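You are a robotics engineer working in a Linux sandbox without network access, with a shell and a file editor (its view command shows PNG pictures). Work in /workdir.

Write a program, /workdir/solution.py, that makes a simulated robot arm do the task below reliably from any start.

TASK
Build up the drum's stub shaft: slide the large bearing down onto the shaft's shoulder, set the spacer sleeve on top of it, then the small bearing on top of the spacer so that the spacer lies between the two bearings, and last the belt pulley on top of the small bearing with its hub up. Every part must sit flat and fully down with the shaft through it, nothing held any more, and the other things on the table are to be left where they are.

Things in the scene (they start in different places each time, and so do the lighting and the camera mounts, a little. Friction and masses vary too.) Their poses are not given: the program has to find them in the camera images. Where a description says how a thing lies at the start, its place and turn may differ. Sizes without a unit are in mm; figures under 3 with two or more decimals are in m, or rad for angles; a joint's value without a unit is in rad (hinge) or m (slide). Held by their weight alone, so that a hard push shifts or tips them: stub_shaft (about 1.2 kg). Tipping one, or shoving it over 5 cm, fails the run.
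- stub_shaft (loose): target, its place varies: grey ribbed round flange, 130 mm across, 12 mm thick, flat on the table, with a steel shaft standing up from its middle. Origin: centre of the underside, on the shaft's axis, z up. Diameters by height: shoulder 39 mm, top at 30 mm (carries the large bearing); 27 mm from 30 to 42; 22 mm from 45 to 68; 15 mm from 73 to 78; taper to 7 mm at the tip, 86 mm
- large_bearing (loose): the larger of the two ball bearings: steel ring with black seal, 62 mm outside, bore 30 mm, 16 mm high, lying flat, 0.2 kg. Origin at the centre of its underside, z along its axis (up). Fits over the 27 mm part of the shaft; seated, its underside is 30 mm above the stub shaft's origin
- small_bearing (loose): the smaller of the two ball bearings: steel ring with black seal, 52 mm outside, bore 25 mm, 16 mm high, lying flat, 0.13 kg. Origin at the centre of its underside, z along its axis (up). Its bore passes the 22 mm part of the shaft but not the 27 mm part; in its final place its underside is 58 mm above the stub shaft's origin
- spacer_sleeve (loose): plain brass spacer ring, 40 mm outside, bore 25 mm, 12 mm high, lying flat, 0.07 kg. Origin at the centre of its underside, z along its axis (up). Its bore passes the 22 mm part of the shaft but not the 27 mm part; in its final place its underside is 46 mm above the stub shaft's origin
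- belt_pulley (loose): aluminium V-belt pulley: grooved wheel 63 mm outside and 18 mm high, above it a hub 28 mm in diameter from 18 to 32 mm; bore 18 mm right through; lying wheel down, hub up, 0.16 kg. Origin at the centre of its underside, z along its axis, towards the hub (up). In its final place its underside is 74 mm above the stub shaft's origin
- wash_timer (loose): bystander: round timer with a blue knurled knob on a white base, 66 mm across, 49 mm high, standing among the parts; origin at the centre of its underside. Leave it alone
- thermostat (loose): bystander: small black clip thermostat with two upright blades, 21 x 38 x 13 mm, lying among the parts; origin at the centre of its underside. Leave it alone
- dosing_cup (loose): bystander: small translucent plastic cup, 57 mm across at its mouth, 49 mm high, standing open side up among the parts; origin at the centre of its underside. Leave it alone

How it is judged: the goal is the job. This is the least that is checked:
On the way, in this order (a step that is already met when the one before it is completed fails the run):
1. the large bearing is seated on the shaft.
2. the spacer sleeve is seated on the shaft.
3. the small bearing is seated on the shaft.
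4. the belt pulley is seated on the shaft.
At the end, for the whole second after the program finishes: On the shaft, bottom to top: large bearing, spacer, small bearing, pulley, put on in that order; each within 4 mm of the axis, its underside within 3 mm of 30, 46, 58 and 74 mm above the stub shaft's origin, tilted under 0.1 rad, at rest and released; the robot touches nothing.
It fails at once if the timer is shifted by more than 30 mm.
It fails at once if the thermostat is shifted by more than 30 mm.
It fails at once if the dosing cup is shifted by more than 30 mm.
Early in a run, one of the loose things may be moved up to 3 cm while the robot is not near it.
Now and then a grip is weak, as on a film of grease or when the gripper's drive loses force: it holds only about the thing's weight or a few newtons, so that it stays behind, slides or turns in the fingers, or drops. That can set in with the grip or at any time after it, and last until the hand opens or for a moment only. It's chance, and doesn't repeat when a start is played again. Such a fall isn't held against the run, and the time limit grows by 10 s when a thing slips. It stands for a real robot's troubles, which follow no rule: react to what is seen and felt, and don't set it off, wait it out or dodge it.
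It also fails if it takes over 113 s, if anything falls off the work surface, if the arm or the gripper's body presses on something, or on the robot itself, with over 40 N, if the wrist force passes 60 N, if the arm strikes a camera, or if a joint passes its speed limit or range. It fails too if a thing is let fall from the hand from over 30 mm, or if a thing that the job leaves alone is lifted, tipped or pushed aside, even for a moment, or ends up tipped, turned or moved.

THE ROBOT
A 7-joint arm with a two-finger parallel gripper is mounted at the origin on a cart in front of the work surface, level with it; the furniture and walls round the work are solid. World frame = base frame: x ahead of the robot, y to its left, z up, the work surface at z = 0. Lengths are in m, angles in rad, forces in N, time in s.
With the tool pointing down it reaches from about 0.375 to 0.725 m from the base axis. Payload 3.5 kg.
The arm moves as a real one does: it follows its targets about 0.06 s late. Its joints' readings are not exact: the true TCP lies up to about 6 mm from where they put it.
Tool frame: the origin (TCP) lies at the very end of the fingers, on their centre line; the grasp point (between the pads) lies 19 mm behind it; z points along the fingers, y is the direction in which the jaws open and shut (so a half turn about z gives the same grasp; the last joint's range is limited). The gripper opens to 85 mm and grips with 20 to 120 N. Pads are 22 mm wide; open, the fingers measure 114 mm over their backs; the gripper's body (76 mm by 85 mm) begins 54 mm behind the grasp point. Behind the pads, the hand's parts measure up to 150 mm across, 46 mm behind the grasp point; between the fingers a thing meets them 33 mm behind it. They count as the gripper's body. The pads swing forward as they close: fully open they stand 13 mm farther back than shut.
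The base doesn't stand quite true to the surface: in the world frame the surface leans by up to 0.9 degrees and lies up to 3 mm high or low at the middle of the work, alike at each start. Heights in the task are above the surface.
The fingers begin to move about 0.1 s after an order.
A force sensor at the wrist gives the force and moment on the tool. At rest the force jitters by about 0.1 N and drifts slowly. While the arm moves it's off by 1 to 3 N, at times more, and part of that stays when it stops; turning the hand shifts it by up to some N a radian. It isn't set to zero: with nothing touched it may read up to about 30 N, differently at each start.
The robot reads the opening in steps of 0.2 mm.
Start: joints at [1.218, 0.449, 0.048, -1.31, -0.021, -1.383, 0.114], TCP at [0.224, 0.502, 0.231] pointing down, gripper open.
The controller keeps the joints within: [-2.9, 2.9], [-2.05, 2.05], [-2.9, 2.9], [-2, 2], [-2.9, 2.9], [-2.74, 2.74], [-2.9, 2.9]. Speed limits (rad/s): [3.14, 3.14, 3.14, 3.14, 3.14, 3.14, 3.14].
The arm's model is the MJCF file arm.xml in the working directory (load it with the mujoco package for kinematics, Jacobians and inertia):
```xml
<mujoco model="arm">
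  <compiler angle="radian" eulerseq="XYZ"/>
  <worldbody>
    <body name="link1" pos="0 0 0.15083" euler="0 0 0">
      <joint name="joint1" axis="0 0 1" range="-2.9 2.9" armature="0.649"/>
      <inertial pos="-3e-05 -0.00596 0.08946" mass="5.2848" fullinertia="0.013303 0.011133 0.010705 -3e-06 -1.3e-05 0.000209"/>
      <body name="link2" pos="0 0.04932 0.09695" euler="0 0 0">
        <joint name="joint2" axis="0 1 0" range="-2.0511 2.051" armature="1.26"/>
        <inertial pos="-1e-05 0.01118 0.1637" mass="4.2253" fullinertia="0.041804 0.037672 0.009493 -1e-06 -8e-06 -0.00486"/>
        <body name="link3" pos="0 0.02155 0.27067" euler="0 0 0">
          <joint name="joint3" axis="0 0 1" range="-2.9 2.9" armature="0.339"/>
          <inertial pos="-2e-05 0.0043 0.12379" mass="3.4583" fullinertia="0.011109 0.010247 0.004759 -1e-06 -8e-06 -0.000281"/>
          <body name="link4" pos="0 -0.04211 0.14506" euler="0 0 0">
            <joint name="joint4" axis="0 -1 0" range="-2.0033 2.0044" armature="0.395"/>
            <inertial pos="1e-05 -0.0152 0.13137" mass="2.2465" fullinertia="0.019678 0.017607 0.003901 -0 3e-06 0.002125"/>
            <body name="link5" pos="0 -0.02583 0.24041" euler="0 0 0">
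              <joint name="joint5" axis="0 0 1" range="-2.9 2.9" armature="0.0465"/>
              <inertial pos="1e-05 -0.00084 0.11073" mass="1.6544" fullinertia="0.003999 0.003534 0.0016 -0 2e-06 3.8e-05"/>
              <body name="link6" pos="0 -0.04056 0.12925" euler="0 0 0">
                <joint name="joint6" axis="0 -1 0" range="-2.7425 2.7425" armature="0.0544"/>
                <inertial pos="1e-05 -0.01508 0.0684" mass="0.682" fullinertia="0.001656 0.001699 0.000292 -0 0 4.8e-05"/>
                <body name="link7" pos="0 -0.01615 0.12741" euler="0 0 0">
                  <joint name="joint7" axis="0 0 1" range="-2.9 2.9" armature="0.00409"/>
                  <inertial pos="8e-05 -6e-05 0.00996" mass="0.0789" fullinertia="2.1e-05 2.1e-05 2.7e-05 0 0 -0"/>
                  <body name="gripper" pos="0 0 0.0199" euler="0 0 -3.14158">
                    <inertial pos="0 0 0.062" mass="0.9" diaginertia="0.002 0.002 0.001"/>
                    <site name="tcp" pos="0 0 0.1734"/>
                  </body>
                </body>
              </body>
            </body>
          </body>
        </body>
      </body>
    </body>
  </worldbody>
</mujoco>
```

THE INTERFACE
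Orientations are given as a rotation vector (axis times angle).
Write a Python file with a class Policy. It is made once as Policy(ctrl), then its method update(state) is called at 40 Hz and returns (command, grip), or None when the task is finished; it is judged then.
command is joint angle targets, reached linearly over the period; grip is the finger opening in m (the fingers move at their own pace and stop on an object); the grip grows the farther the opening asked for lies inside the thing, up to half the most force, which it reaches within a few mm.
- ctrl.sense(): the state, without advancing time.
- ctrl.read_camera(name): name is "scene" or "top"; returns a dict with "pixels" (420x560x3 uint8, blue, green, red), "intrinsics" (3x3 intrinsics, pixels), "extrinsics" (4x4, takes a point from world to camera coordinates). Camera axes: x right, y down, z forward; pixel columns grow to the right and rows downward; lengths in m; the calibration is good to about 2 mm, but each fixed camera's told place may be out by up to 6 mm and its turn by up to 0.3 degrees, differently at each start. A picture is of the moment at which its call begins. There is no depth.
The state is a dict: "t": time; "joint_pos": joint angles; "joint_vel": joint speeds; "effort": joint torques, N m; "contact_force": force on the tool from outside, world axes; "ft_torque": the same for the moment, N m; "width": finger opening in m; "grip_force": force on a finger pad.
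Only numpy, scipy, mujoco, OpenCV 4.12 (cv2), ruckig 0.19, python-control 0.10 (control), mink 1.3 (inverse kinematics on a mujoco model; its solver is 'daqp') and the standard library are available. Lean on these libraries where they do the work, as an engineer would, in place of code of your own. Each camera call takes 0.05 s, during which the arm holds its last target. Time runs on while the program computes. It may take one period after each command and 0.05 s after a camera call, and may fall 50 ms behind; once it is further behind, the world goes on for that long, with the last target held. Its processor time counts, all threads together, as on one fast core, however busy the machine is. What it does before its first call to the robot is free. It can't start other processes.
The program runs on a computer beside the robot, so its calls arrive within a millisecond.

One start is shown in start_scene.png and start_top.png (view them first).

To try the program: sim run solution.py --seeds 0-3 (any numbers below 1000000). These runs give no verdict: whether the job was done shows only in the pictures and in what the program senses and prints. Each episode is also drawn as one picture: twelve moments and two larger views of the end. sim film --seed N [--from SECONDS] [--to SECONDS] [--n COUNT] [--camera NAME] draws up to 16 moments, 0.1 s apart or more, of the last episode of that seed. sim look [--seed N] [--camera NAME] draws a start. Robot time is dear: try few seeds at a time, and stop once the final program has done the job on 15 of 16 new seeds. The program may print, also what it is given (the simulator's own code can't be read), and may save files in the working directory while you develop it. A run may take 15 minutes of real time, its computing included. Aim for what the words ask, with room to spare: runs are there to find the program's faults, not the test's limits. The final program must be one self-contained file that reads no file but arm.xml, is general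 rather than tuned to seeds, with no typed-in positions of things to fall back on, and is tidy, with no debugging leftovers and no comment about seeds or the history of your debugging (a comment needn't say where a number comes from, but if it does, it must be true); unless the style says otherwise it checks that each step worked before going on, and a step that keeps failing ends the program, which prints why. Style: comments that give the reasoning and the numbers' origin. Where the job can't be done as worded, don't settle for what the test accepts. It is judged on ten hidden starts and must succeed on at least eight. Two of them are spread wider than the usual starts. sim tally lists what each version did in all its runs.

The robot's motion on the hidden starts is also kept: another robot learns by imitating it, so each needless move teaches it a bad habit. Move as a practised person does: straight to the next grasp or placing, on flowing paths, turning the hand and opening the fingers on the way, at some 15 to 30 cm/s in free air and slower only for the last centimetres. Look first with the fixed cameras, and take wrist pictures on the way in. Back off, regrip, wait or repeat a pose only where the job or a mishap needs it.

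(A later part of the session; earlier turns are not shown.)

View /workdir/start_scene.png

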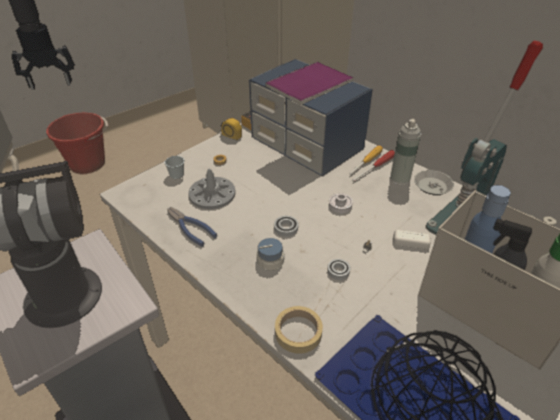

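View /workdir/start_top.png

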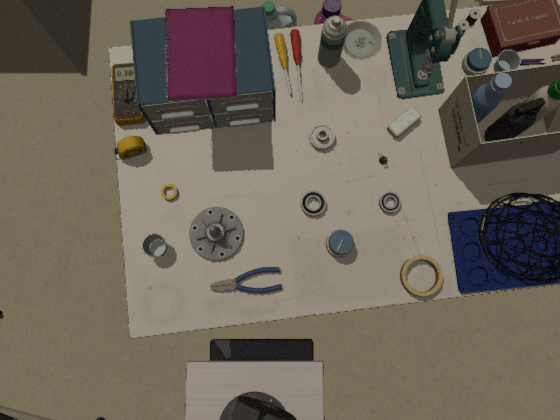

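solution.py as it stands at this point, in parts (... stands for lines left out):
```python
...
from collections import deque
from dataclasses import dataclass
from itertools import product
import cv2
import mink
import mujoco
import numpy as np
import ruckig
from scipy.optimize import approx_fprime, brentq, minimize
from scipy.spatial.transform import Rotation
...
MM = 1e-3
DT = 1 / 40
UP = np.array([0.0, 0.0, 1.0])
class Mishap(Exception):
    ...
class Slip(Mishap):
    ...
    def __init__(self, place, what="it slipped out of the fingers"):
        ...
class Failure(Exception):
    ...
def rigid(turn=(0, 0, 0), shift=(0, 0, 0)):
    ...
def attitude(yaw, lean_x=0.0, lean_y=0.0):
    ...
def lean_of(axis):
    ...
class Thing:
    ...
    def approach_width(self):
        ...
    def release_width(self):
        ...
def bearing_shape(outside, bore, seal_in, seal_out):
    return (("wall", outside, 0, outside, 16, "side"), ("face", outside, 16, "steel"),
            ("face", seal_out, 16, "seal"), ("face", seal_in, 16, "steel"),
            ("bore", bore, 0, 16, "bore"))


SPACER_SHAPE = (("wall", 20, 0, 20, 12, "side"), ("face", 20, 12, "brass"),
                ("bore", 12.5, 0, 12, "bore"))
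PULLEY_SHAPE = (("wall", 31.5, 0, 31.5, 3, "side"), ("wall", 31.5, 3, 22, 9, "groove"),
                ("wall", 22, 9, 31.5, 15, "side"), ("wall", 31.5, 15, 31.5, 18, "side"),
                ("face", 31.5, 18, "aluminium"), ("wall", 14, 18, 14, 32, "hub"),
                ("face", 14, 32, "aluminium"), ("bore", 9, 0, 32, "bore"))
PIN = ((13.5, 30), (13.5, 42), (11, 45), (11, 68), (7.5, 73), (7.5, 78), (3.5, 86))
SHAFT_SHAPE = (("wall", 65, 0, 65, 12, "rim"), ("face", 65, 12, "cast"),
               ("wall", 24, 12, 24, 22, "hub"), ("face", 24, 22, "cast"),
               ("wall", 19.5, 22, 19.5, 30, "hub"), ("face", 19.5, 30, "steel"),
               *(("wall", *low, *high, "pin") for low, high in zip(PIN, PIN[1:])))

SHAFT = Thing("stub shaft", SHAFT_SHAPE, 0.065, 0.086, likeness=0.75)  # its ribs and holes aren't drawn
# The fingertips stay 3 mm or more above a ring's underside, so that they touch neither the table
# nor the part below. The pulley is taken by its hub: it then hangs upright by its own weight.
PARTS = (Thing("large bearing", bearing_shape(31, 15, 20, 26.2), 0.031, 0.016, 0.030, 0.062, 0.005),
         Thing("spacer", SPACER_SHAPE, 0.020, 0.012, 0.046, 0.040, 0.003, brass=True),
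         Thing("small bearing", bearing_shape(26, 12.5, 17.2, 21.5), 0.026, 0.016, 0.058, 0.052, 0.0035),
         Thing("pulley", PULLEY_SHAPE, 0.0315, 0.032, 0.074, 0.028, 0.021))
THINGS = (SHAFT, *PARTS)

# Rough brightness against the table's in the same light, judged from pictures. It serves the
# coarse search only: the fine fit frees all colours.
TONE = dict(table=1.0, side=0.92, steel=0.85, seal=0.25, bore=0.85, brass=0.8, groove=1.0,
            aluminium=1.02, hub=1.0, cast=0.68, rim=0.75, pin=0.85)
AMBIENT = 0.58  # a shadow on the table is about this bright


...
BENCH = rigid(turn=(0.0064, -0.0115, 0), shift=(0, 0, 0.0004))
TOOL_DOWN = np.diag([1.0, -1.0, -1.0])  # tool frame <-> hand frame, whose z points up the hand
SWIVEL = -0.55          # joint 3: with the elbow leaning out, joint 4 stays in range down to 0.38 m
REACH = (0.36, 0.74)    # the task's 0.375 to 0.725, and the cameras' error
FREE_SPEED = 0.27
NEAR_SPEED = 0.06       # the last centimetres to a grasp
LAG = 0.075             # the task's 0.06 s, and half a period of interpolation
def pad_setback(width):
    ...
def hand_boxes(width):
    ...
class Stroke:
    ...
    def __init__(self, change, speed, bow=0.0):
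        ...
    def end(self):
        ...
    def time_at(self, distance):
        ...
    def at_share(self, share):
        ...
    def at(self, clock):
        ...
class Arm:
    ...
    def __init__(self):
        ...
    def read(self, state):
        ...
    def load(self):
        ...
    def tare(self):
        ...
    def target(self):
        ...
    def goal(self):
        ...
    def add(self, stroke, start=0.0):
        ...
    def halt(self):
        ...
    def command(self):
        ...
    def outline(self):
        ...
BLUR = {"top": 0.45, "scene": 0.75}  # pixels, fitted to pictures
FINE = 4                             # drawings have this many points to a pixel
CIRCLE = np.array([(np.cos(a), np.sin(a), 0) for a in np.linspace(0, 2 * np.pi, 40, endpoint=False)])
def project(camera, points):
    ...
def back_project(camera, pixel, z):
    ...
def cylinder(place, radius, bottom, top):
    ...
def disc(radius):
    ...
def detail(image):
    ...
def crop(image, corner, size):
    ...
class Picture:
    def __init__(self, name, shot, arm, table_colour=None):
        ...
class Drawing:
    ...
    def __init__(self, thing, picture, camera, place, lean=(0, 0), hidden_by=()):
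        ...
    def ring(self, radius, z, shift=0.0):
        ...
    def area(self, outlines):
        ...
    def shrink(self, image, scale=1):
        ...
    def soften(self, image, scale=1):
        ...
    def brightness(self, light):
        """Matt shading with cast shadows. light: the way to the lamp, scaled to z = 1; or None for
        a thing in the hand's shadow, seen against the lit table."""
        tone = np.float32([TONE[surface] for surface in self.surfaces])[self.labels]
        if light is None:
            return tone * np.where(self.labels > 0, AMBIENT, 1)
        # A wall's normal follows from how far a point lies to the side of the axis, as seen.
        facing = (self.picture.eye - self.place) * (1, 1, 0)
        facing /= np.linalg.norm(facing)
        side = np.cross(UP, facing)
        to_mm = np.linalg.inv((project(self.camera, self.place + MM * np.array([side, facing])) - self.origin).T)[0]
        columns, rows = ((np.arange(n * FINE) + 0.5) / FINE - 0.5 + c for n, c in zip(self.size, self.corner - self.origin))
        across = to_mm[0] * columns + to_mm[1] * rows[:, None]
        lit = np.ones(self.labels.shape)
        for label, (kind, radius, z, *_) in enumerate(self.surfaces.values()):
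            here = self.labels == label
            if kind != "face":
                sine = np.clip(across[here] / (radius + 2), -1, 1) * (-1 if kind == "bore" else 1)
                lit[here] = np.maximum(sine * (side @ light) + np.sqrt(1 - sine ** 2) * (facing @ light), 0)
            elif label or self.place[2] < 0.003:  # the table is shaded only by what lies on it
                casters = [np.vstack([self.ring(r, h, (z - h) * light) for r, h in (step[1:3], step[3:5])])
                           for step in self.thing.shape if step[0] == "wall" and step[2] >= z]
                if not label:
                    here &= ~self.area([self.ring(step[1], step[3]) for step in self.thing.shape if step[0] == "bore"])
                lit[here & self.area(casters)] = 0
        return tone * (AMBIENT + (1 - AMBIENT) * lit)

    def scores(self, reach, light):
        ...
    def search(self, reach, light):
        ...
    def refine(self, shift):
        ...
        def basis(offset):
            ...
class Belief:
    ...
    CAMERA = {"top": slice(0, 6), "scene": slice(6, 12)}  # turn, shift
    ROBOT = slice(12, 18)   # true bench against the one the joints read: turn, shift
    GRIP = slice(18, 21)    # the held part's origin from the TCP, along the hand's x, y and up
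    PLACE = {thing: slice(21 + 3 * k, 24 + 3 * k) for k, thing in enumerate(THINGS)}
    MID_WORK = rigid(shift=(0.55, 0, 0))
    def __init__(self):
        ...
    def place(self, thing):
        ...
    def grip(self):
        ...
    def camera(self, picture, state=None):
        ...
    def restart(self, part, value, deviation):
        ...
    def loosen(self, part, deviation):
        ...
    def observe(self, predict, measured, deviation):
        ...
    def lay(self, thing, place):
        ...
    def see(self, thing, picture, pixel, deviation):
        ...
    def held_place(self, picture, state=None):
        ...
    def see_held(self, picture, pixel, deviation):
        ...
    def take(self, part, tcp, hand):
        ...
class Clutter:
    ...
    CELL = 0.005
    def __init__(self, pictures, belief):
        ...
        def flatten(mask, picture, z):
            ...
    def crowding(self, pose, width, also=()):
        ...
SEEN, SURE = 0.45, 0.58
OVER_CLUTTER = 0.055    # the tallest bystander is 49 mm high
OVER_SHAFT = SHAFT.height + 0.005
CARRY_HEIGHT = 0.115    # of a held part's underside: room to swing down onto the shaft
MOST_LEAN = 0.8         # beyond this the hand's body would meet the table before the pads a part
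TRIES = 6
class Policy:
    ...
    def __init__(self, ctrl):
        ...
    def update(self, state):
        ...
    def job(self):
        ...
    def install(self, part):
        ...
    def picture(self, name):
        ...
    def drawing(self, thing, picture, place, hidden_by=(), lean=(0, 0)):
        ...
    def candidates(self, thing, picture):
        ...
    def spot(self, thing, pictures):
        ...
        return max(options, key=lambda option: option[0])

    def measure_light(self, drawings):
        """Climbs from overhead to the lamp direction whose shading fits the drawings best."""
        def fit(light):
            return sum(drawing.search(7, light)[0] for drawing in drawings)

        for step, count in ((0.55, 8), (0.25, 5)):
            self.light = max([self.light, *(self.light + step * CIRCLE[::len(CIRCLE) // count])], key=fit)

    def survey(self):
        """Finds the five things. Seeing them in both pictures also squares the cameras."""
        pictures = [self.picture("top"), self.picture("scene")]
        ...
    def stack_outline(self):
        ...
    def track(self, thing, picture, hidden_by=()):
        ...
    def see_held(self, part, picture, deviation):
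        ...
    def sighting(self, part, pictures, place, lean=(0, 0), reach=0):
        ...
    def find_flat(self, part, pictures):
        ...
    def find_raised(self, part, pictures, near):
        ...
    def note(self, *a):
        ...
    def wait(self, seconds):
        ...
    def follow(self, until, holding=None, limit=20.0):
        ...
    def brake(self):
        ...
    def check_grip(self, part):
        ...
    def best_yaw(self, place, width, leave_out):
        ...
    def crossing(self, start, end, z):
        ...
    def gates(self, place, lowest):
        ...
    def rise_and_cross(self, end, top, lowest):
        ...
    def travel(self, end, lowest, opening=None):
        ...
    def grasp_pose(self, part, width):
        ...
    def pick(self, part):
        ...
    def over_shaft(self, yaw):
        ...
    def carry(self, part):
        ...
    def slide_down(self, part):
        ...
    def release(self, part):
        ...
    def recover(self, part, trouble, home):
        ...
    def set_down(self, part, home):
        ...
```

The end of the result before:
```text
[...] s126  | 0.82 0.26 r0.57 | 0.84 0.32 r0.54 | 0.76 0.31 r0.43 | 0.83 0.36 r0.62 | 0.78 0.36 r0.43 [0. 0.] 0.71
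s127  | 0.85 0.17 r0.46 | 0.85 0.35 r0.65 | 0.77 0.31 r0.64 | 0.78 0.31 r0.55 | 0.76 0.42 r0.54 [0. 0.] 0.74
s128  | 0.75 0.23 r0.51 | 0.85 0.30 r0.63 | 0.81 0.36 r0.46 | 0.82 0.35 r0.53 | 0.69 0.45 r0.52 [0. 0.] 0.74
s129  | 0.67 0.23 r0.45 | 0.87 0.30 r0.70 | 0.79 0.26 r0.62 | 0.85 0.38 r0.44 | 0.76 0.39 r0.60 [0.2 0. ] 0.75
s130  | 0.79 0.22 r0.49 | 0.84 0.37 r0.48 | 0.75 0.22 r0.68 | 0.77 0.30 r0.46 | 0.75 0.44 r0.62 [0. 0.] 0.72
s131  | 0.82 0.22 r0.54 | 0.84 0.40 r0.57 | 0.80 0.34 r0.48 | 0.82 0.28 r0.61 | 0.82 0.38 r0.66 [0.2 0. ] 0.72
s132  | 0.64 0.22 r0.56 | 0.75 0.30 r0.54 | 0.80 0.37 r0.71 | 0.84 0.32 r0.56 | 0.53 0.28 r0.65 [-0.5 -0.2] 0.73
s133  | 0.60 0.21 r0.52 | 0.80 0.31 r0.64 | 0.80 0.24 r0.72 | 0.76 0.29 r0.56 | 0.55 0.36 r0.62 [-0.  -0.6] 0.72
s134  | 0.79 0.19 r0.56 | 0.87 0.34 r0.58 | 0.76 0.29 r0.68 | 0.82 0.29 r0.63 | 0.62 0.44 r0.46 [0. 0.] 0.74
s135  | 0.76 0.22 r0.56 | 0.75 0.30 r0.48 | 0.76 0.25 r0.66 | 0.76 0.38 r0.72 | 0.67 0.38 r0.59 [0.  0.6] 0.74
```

```bash
cd /workdir; cat > dev/cmp.py <<'E'
import sys,pickle,glob,time; sys.path.insert(0,'/workdir')
import os; os.chdir('/workdir')
from solution import *
class C:
    def __init__(s,d): s.d=d
    def sense(s): return s.d['st']
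    def read_camera(s,n): return s.d[n,0]
rows=[]
for sd in(111,117,132,133,106,110,11,135,120,4):
    d=pickle.load(open('dev/cap/s%03d.pkl'%sd,'rb'));p=Policy(C(d));p.arm.read(d['st']);p.survey();r=[]
    for n in('top','scene'):
        pic=p.picture(n);D=p.drawing(PARTS[3],pic,p.belief.place(PARTS[3]));sc,sh=D.search(3,p.light)
        a=crop(pic.colour,D.corner+sh,D.size);b=cv2.cvtColor(D.soften(D.brightness(p.light)),cv2.COLOR_GRAY2BGR)
        for im in(a,b):
            im=np.uint8(np.clip((cv2.resize(im,(230,230),interpolation=cv2.INTER_CUBIC)-.35)*290,0,255));cv2.putText(im,'%d %.2f'%(sd,sc),(2,15),0,.5,(0,0,255));r.append(im)
    rows.append(np.hstack(r))
cv2.imwrite('dev/m.png',np.hstack([np.vstack(rows[:5]),np.vstack(rows[5:])]))
E
OMP_NUM_THREADS=1 python dev/cmp.py
```

View /workdir/dev/m.png

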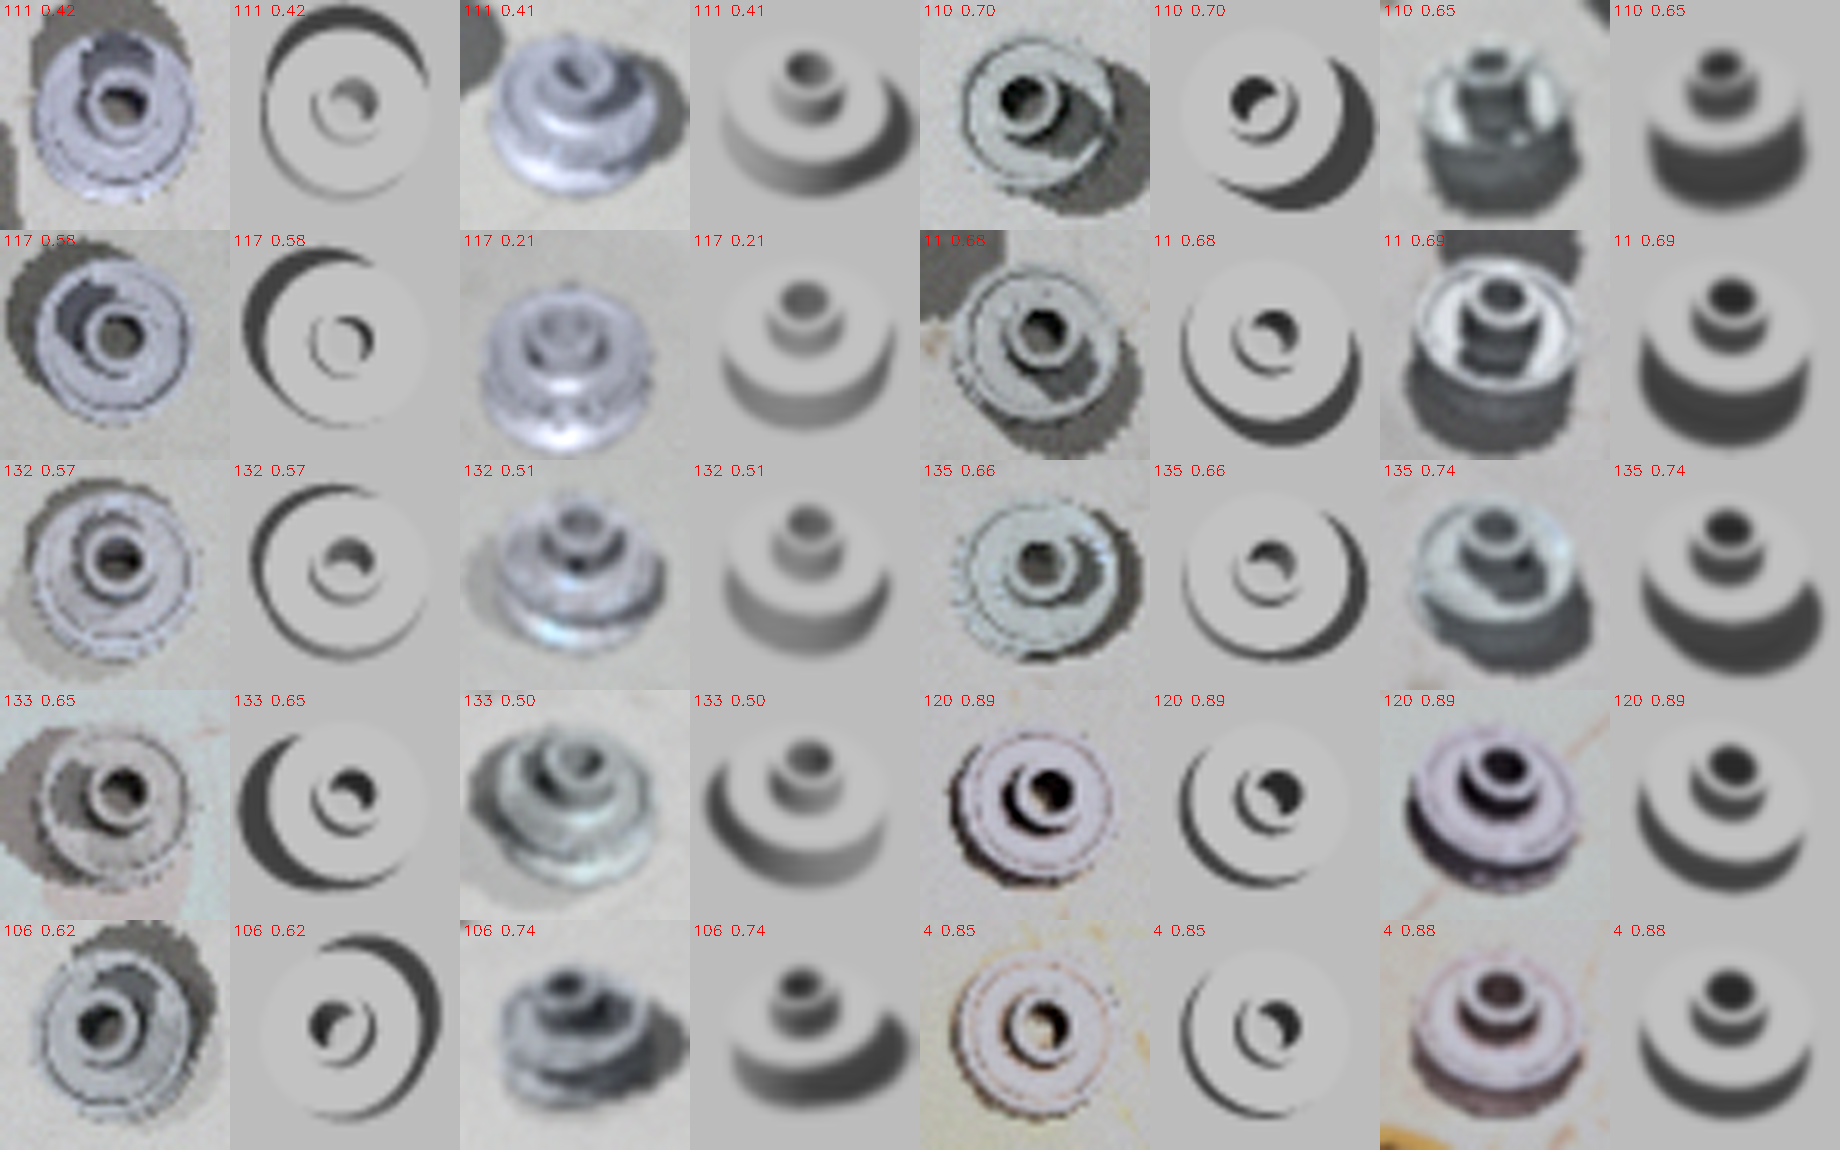

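```bash
cd /workdir; python - <<'E'
s=open('solution.py').read()
def rep(a,b):
    global s
    assert s.count(a)==1,(s.count(a),a)
    s=s.replace(a,b)
def between(a,b,new):
    global s
    i=s.index(a);j=s.index(b,i);s=s[:i]+new+s[j:]
between("PULLEY_SHAPE = ","PIN = ",'''PULLEY_SHAPE = (("wall", 31.5, 0, 31.5, 2, "side"), ("wall", 31.5, 2, 22, 7, "groove"),
                ("wall", 31.5, 15.5, 31.5, 18, "side"), ("face", 31.5, 18, "wheel"),
                ("face", 28.5, 18, "step"), ("face", 27, 18, "wheel"),
                ("wall", 14, 18, 14, 32, "hub"), ("face", 14, 32, "hub top"), ("bore", 9, 0, 32, "bore"))
''')
rep('''("wall", 24, 12, 24, 22, "hub"), ("face", 24, 22, "cast"),
               ("wall", 19.5, 22, 19.5, 30, "hub"),''','''("wall", 24, 12, 24, 22, "boss"), ("wall", 19.5, 22, 19.5, 30, "boss"),
              ''')
between("TONE = ","AMBIENT",'''TONE = {"table": 1.0, "side": 0.92, "steel": 0.85, "seal": 0.25, "bore": 0.85, "brass": 0.8, "groove": 1.0,
        "wheel": 1.0, "step": 0.8, "hub": 1.0, "hub top": 1.0, "cast": 0.68, "rim": 0.75, "boss": 0.8, "pin": 0.85}
''')
between("        for label, (kind, radius, z, *_) in","        return tone * (AMBIENT + (1",'''        for label, (kind, radius, z, *rest) in enumerate(self.surfaces.values()):
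            here = self.labels == label
            if kind != "face":
                slope = np.arctan2(radius - rest[0], rest[1] - z) if kind == "wall" else 0.0
                sine = np.clip(across[here] / (radius + 2), -1, 1) * (-1 if kind == "bore" else 1)
                level = sine * (side @ light) + np.sqrt(1 - sine ** 2) * (facing @ light)
                lit[here] = np.maximum(level * np.cos(slope) + np.sin(slope), 0)
                if slope < 0.8:  # steep walls are taken to be free of cast shadows
                    continue
                z = rest[1] - 2
            if label or self.place[2] < 0.003:  # the table is shaded only by what lies on it
                shadow = self.area([np.vstack([self.ring(r, h, (z - h) * light) for r, h in (step[1:3], step[3:5])])
                                    for step in self.thing.shape if step[0] == "wall" and step[2] >= z])
                if not label:
                    shadow &= ~self.area([self.ring(step[1], step[3], -step[3] * light)
                                          for step in self.thing.shape if step[0] == "bore"])
                lit[here & shadow] = 0
''')
rep("((0.55, 8), (0.25, 5))","((0.65, 8), (0.3, 5), (0.15, 4))")
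open('solution.py','w').write(s)
E
cat > dev/tones.py <<'E'
import sys,pickle,glob,time; sys.path.insert(0,'/workdir')
import os; os.chdir('/workdir')
import solution as S
from solution import *
class C:
    def __init__(s,d): s.d=d
    def sense(s): return s.d['st']
    def read_camera(s,n): return s.d[n,0]
D=[]
for sd in(111,117,132,133,106,110,11,135,120,4,123,134,0,1,2,5,10,112):
    d=pickle.load(open('dev/cap/s%03d.pkl'%sd,'rb'));p=Policy(C(d));p.arm.read(d['st']);p.survey()
    pics=[p.picture(n) for n in('top','scene')]
    D.append((sd,p.light,{th:[p.drawing(th,pic,p.belief.place(th)) for pic in pics] for th in THINGS if not th.brass}))
    print(sd,p.light.round(2),[round(x.search(2,p.light)[0],2) for v in D[-1][2].values() for x in v])
def J(): 
    a=np.array([[x.search(2,l)[0] for v in dd.values() for x in v] for _,l,dd in D]); return -np.mean((1-a)**2),a
best=J()[0]
for step in(.15,.07):
  for k in [k for k in TONE if k not in('table','brass')]+['A']:
    for sg in(1,-1):
        while True:
            def ch(x):
                if k=='A': S.AMBIENT+=x/2
                else: TONE[k]+=x
            ch(sg*step);j=J()[0] if TONE.get(k,1)>.05 else -9
            if j>best+2e-5: best=j
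            else: ch(-sg*step);break
print({k:round(v,2) for k,v in TONE.items()},S.AMBIENT);print(J()[1].round(2))
E
OMP_NUM_THREADS=1 python dev/tones.py
```

```text
111 [-0.8  0.   1. ] [0.42, 0.9, 0.9, 0.89, 0.86, 0.85, 0.54, 0.64]
117 [-0.46 -0.61  1.  ] [0.49, 1.01, 0.91, 0.87, 0.89, 0.73, 0.78, 0.59]
132 [-0.56 -0.14  1.  ] [0.49, 0.99, 0.88, 0.73, 0.89, 0.88, 0.7, 0.71]
133 [-0.15 -0.65  1.  ] [0.51, 0.97, 0.87, 0.88, 0.87, 0.83, 0.67, 0.74]
106 [-0.71  0.29  1.  ] [0.48, 0.9, 0.9, 0.9, 0.87, 0.85, 0.75, 0.85]
110 [0.09 0.44 1.  ] [0.42, 0.74, 0.9, 0.88, 0.86, 0.85, 0.67, 0.63]
11 [0.61 0.46 1.  ] [0.49, 0.76, 0.92, 0.9, 0.8, 0.6, 0.73, 0.78]
135 [0.  0.5 1. ] [0.66, 0.93, 0.86, 0.87, 0.83, 0.86, 0.78, 0.83]
120 [0. 0. 1.] [0.72, 1.04, 0.91, 0.87, 0.88, 0.89, 0.89, 0.9]
4 [0. 0. 1.] [0.55, 0.96, 0.92, 0.9, 0.89, 0.89, 0.84, 0.88]
123 [0.   0.15 1.  ] [0.39, 0.79, 0.89, 0.83, 0.84, 0.83, 0.69, 0.71]
134 [-0.15  0.    1.  ] [0.62, 1.0, 0.9, 0.91, 0.89, 0.88, 0.59, 0.85]
0 [0.   0.15 1.  ] [0.57, 0.98, 0.92, 0.9, 0.89, 0.87, 0.81, 0.88]
1 [ 0.09 -0.14  1.  ] [0.66, 1.03, 0.92, 0.92, 0.91, 0.87, 0.83, 0.88]
2 [0.  0.5 1. ] [0.65, 0.92, 0.92, 0.93, 0.89, 0.89, 0.86, 0.85]
5 [0. 0. 1.] [0.67, 1.02, 0.92, 0.9, 0.89, 0.86, 0.78, 0.91]
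10 [-0.09 -0.18  1.  ] [0.75, 1.04, 0.89, 0.86, 0.86, 0.82, 0.85, 0.82]
112 [-0.06  0.29  1.  ] [0.65, 1.0, 0.92, 0.88, 0.89, 0.9, 0.81, 0.86]
{'table': 1.0, 'side': 0.84, 'steel': 1.0, 'seal': 0.39, 'bore': 0.85, 'brass': 0.8, 'groove': 1.0, 'wheel': 1.0, 'step': 0.87, 'hub': 0.85, 'hub top': 1.0, 'cast': 0.68, 'rim': 0.67, 'boss': 0.81, 'pin': 0.77} 0.76
[[0.5  0.91 0.92 0.91 0.89 0.88 0.62 0.65]
 [0.54 0.98 0.92 0.9  0.92 0.78 0.83 0.57]
 [0.52 1.   0.9  0.78 0.9  0.9  0.78 0.78]
 [0.58 0.97 0.9  0.92 0.91 0.88 0.78 0.75]
 [0.49 0.94 0.92 0.93 0.89 0.89 0.82 0.9 ]
 [0.51 0.79 0.91 0.91 0.89 0.86 0.75 0.69]
 [0.59 0.88 0.93 0.92 0.84 0.63 0.81 0.81]
 [0.7  1.01 0.87 0.88 0.83 0.87 0.79 0.85]
 [0.79 1.07 0.93 0.89 0.91 0.9  0.91 0.92]
 [0.62 0.99 0.93 0.91 0.9  0.9  0.87 0.92]
 [0.38 0.83 0.92 0.88 0.88 0.88 0.72 0.76]
 [0.67 1.02 0.91 0.92 0.89 0.89 0.61 0.89]
 [0.62 1.03 0.92 0.91 0.91 0.89 0.82 0.91]
 [0.72 1.05 0.93 0.92 0.9  0.88 0.87 0.89]
 [0.65 0.97 0.92 0.94 0.89 0.9  0.9  0.87]
 [0.74 1.05 0.93 0.91 0.91 0.88 0.81 0.93]
 [0.82 1.09 0.89 0.87 0.86 0.86 0.88 0.84]
 [0.72 1.07 0.93 0.9  0.89 0.91 0.85 0.91]]
```

```bash
cd /workdir; python - <<'E'
s=open('solution.py').read()
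def between(a,b,new):
    global s
    i=s.index(a);j=s.index(b,i);s=s[:i]+new+s[j:]
between("# Rough brightness against","\n\n# -----",'''# Rough brightness against the table's in the same light, and the share of the light that is left
# in a shadow; fitted to pictures. They serve the coarse search only: the fine fit frees all colours.
TONE = {"table": 1.0, "side": 0.85, "steel": 1.0, "seal": 0.37, "bore": 0.85, "brass": 0.8, "groove": 1.0,
        "wheel": 1.0, "step": 0.85, "hub": 0.85, "hub top": 1.0, "cast": 0.68, "rim": 0.67, "boss": 0.8, "pin": 0.77}
AMBIENT = 0.7
''')
s=s.replace("likeness=0.75","likeness=0.8")
open('solution.py','w').write(s)
E
OMP_NUM_THREADS=1 python dev/off2.py
```

```text
s000  | 0.74 0.27 r0.48 | 0.88 0.34 r0.70 | 0.75 0.34 r0.69 | 0.82 0.29 r0.48 | 0.83 0.42 r0.56 [0.  0.2] 0.81
s001  | 0.75 0.30 r0.48 | 0.90 0.33 r0.57 | 0.80 0.40 r0.45 | 0.83 0.31 r0.52 | 0.85 0.42 r0.58 [ 0.1 -0.1] 0.81
s002  | 0.68 0.28 r0.54 | 0.84 0.35 r0.66 | 0.80 0.25 r0.55 | 0.80 0.27 r0.59 | 0.83 0.34 r0.59 [0.  0.5] 0.77
s003  | 0.79 0.32 r0.55 | 0.86 0.28 r0.51 | 0.76 0.36 r0.63 | 0.83 0.30 r0.61 | 0.77 0.46 r0.44 [0. 0.] 0.77
s004  | 0.74 0.25 r0.54 | 0.84 0.32 r0.64 | 0.74 0.32 r0.50 | 0.86 0.28 r0.56 | 0.89 0.45 r0.55 [0. 0.] 0.78
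s005  | 0.81 0.32 r0.58 | 0.87 0.35 r0.52 | 0.77 0.34 r0.65 | 0.84 0.27 r0.64 | 0.83 0.44 r0.45 [0. 0.] 0.74
s006  | 0.79 0.29 r0.54 | 0.90 0.34 r0.64 | 0.75 0.31 r0.65 | 0.81 0.30 r0.54 | 0.80 0.37 r0.55 [0. 0.] 0.75
s007  | 0.80 0.30 r0.60 | 0.88 0.34 r0.60 | 0.76 0.25 r0.48 | 0.90 0.30 r0.69 | 0.86 0.46 r0.54 [0. 0.] 0.75
s008  | 0.82 0.26 r0.60 | 0.86 0.35 r0.72 | 0.76 0.36 r0.49 | 0.83 0.34 r0.46 | 0.82 0.41 r0.56 [0. 0.] 0.75
s009  | 0.77 0.33 r0.61 | 0.88 0.30 r0.49 | 0.78 0.28 r0.49 | 0.89 0.37 r0.57 | 0.88 0.33 r0.58 [0.2 0. ] 0.76
s010  | 0.84 0.25 r0.54 | 0.82 0.40 r0.61 | 0.76 0.33 r0.44 | 0.83 0.31 r0.57 | 0.83 0.35 r0.57 [-0.1 -0.2] 0.76
s011  | 0.61 0.33 r0.46 | 0.81 0.35 r0.50 | 0.80 0.39 r0.55 | 0.66 0.28 r0.61 | 0.76 0.29 r0.56 [0.6 0.5] 0.80
s100  | 0.75 0.27 r0.63 | 0.83 0.33 r0.59 | 0.75 0.23 r0.68 | 0.78 0.28 r0.64 | 0.83 0.30 r0.51 [0.3 0.2] 0.77
s101  | 0.73 0.33 r0.59 | 0.85 0.40 r0.56 | 0.77 0.26 r0.46 | 0.82 0.30 r0.62 | 0.91 0.47 r0.72 [-0.  -0.2] 0.74
s102  | 0.73 0.29 r0.51 | 0.86 0.38 r0.58 | 0.75 0.35 r0.67 | 0.79 0.36 r0.73 | 0.81 0.30 r0.60 [0.2 0.3] 0.76
s103  | 0.78 0.35 r0.67 | 0.90 0.40 r0.43 | 0.79 0.34 r0.47 | 0.83 0.36 r0.58 | 0.75 0.46 r0.47 [0. 0.] 0.76
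s104  | 0.81 0.31 r0.56 | 0.84 0.28 r0.57 | 0.80 0.37 r0.47 | 0.86 0.27 r0.54 | 0.85 0.41 r0.67 [-0.  -0.2] 0.78
s105  | 0.77 0.32 r0.63 | 0.85 0.25 r0.55 | 0.76 0.33 r0.66 | 0.84 0.28 r0.66 | 0.87 0.39 r0.67 [0. 0.] 0.76
s106  | 0.58 0.30 r0.62 | 0.83 0.28 r0.59 | 0.79 0.25 r0.62 | 0.83 0.26 r0.43 | 0.82 0.25 r0.51 [-0.7  0.2] 0.76
s107  | 0.72 0.36 r0.49 | 0.84 0.28 r0.46 | 0.80 0.34 r0.60 | 0.86 0.31 r0.63 | 0.83 0.29 r0.54 [0.2 0. ] 0.77
s108  | 0.75 0.34 r0.55 | 0.90 0.37 r0.46 | 0.79 0.26 r0.72 | 0.87 0.31 r0.71 | 0.81 0.45 r0.57 [0.  0.2] 0.78
s109  | 0.82 0.28 r0.49 | 0.91 0.36 r0.57 | 0.75 0.30 r0.47 | 0.90 0.25 r0.63 | 0.84 0.32 r0.60 [-0.2  0. ] 0.78
s110  | 0.55 0.29 r0.49 | 0.85 0.46 r0.63 | 0.83 0.42 r0.53 | 0.75 0.37 r0.58 | 0.78 0.35 r0.58 [0.3 0.8] 0.76
s111  | 0.54 0.33 r0.57 | 0.87 0.34 r0.43 | 0.80 0.37 r0.70 | 0.77 0.34 r0.60 | 0.64 0.28 r0.63 [-0.9  0. ] 0.73
s112  | 0.76 0.32 r0.61 | 0.87 0.40 r0.54 | 0.81 0.25 r0.50 | 0.82 0.35 r0.68 | 0.76 0.26 r0.57 [-0.2  0.3] 0.75
s113  | 0.83 0.31 r0.44 | 0.83 0.31 r0.54 | 0.76 0.26 r0.50 | 0.85 0.35 r0.53 | 0.85 0.46 r0.64 [0. 0.] 0.76
s114  | 0.78 0.34 r0.65 | 0.89 0.47 r0.49 | 0.80 0.25 r0.70 | 0.87 0.30 r0.66 | 0.79 0.39 r0.49 [0. 0.] 0.78
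s115  | 0.82 0.31 r0.47 | 0.85 0.33 r0.51 | 0.75 0.31 r0.58 | 0.89 0.26 r0.55 | 0.85 0.43 r0.61 [0. 0.] 0.77
s116  | 0.81 0.27 r0.43 | 0.82 0.31 r0.59 | 0.71 0.33 r0.67 | 0.87 0.39 r0.47 | 0.83 0.43 r0.44 [-0.  -0.2] 0.79
s117  | 0.57 0.23 r0.52 | 0.82 0.25 r0.71 | 0.79 0.27 r0.71 | 0.69 0.31 r0.47 | 0.67 0.27 r0.43 [-0.5 -0.6] 0.75
s118  | 0.75 0.34 r0.58 | 0.84 0.39 r0.49 | 0.72 0.22 r0.68 | 0.81 0.39 r0.42 | 0.85 0.34 r0.64 [0.  0.2] 0.75
s119  | 0.86 0.34 r0.55 | 0.87 0.39 r0.49 | 0.76 0.26 r0.70 | 0.84 0.32 r0.57 | 0.85 0.44 r0.66 [0.2 0. ] 0.76
s120  | 0.86 0.29 r0.58 | 0.83 0.34 r0.58 | 0.78 0.25 r0.67 | 0.88 0.42 r0.56 | 0.91 0.47 r0.70 [0. 0.] 0.76
s121  | 0.79 0.26 r0.63 | 0.82 0.27 r0.62 | 0.72 0.37 r0.48 | 0.78 0.37 r0.47 | 0.85 0.36 r0.50 [-0.2  0.2] 0.74
s122  | 0.83 0.28 r0.58 | 0.83 0.30 r0.59 | 0.73 0.31 r0.65 | 0.86 0.27 r0.53 | 0.83 0.40 r0.65 [0. 0.] 0.78
s123  | 0.57 0.30 r0.59 | 0.84 0.44 r0.56 | 0.85 0.25 r0.45 | 0.81 0.37 r0.60 | 0.69 0.29 r0.64 [-0.1  0.3] 0.76
s124  | 0.86 0.26 r0.62 | 0.91 0.37 r0.72 | 0.78 0.24 r0.47 | 0.80 0.32 r0.51 | 0.87 0.43 r0.61 [0. 0.] 0.75
s125  | 0.83 0.25 r0.52 | 0.80 0.32 r0.70 | 0.74 0.33 r0.56 | 0.85 0.30 r0.57 | 0.88 0.31 r0.54 [0.  0.2] 0.77
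s126  | 0.78 0.28 r0.57 | 0.88 0.34 r0.54 | 0.76 0.31 r0.43 | 0.86 0.35 r0.62 | 0.85 0.33 r0.43 [0.  0.2] 0.78
s127  | 0.81 0.29 r0.46 | 0.86 0.37 r0.65 | 0.77 0.31 r0.64 | 0.80 0.32 r0.55 | 0.81 0.34 r0.54 [-0.2  0. ] 0.81
s128  | 0.70 0.18 r0.51 | 0.84 0.29 r0.63 | 0.81 0.36 r0.46 | 0.83 0.33 r0.53 | 0.81 0.33 r0.52 [-0.2 -0. ] 0.80
s129  | 0.61 0.27 r0.45 | 0.89 0.30 r0.70 | 0.79 0.26 r0.62 | 0.87 0.40 r0.44 | 0.83 0.27 r0.60 [ 0.2 -0.3] 0.81
s130  | 0.75 0.31 r0.49 | 0.86 0.36 r0.48 | 0.75 0.22 r0.68 | 0.79 0.38 r0.46 | 0.81 0.39 r0.62 [-0.1 -0.2] 0.83
s131  | 0.77 0.30 r0.54 | 0.87 0.39 r0.57 | 0.80 0.34 r0.48 | 0.85 0.28 r0.61 | 0.89 0.35 r0.66 [0.3 0. ] 0.83
s132  | 0.59 0.28 r0.55 | 0.77 0.32 r0.54 | 0.80 0.37 r0.71 | 0.85 0.30 r0.56 | 0.75 0.30 r0.65 [-0.7 -0.3] 0.81
s133  | 0.62 0.29 r0.52 | 0.83 0.33 r0.64 | 0.80 0.24 r0.72 | 0.79 0.28 r0.56 | 0.74 0.29 r0.62 [-0.  -0.8] 0.81
s134  | 0.74 0.31 r0.56 | 0.87 0.29 r0.58 | 0.76 0.29 r0.68 | 0.82 0.29 r0.63 | 0.83 0.28 r0.46 [-0.2 -0. ] 0.79
s135  | 0.68 0.27 r0.55 | 0.77 0.31 r0.48 | 0.76 0.25 r0.66 | 0.77 0.40 r0.72 | 0.81 0.30 r0.59 [-0.1  0.6] 0.78
```

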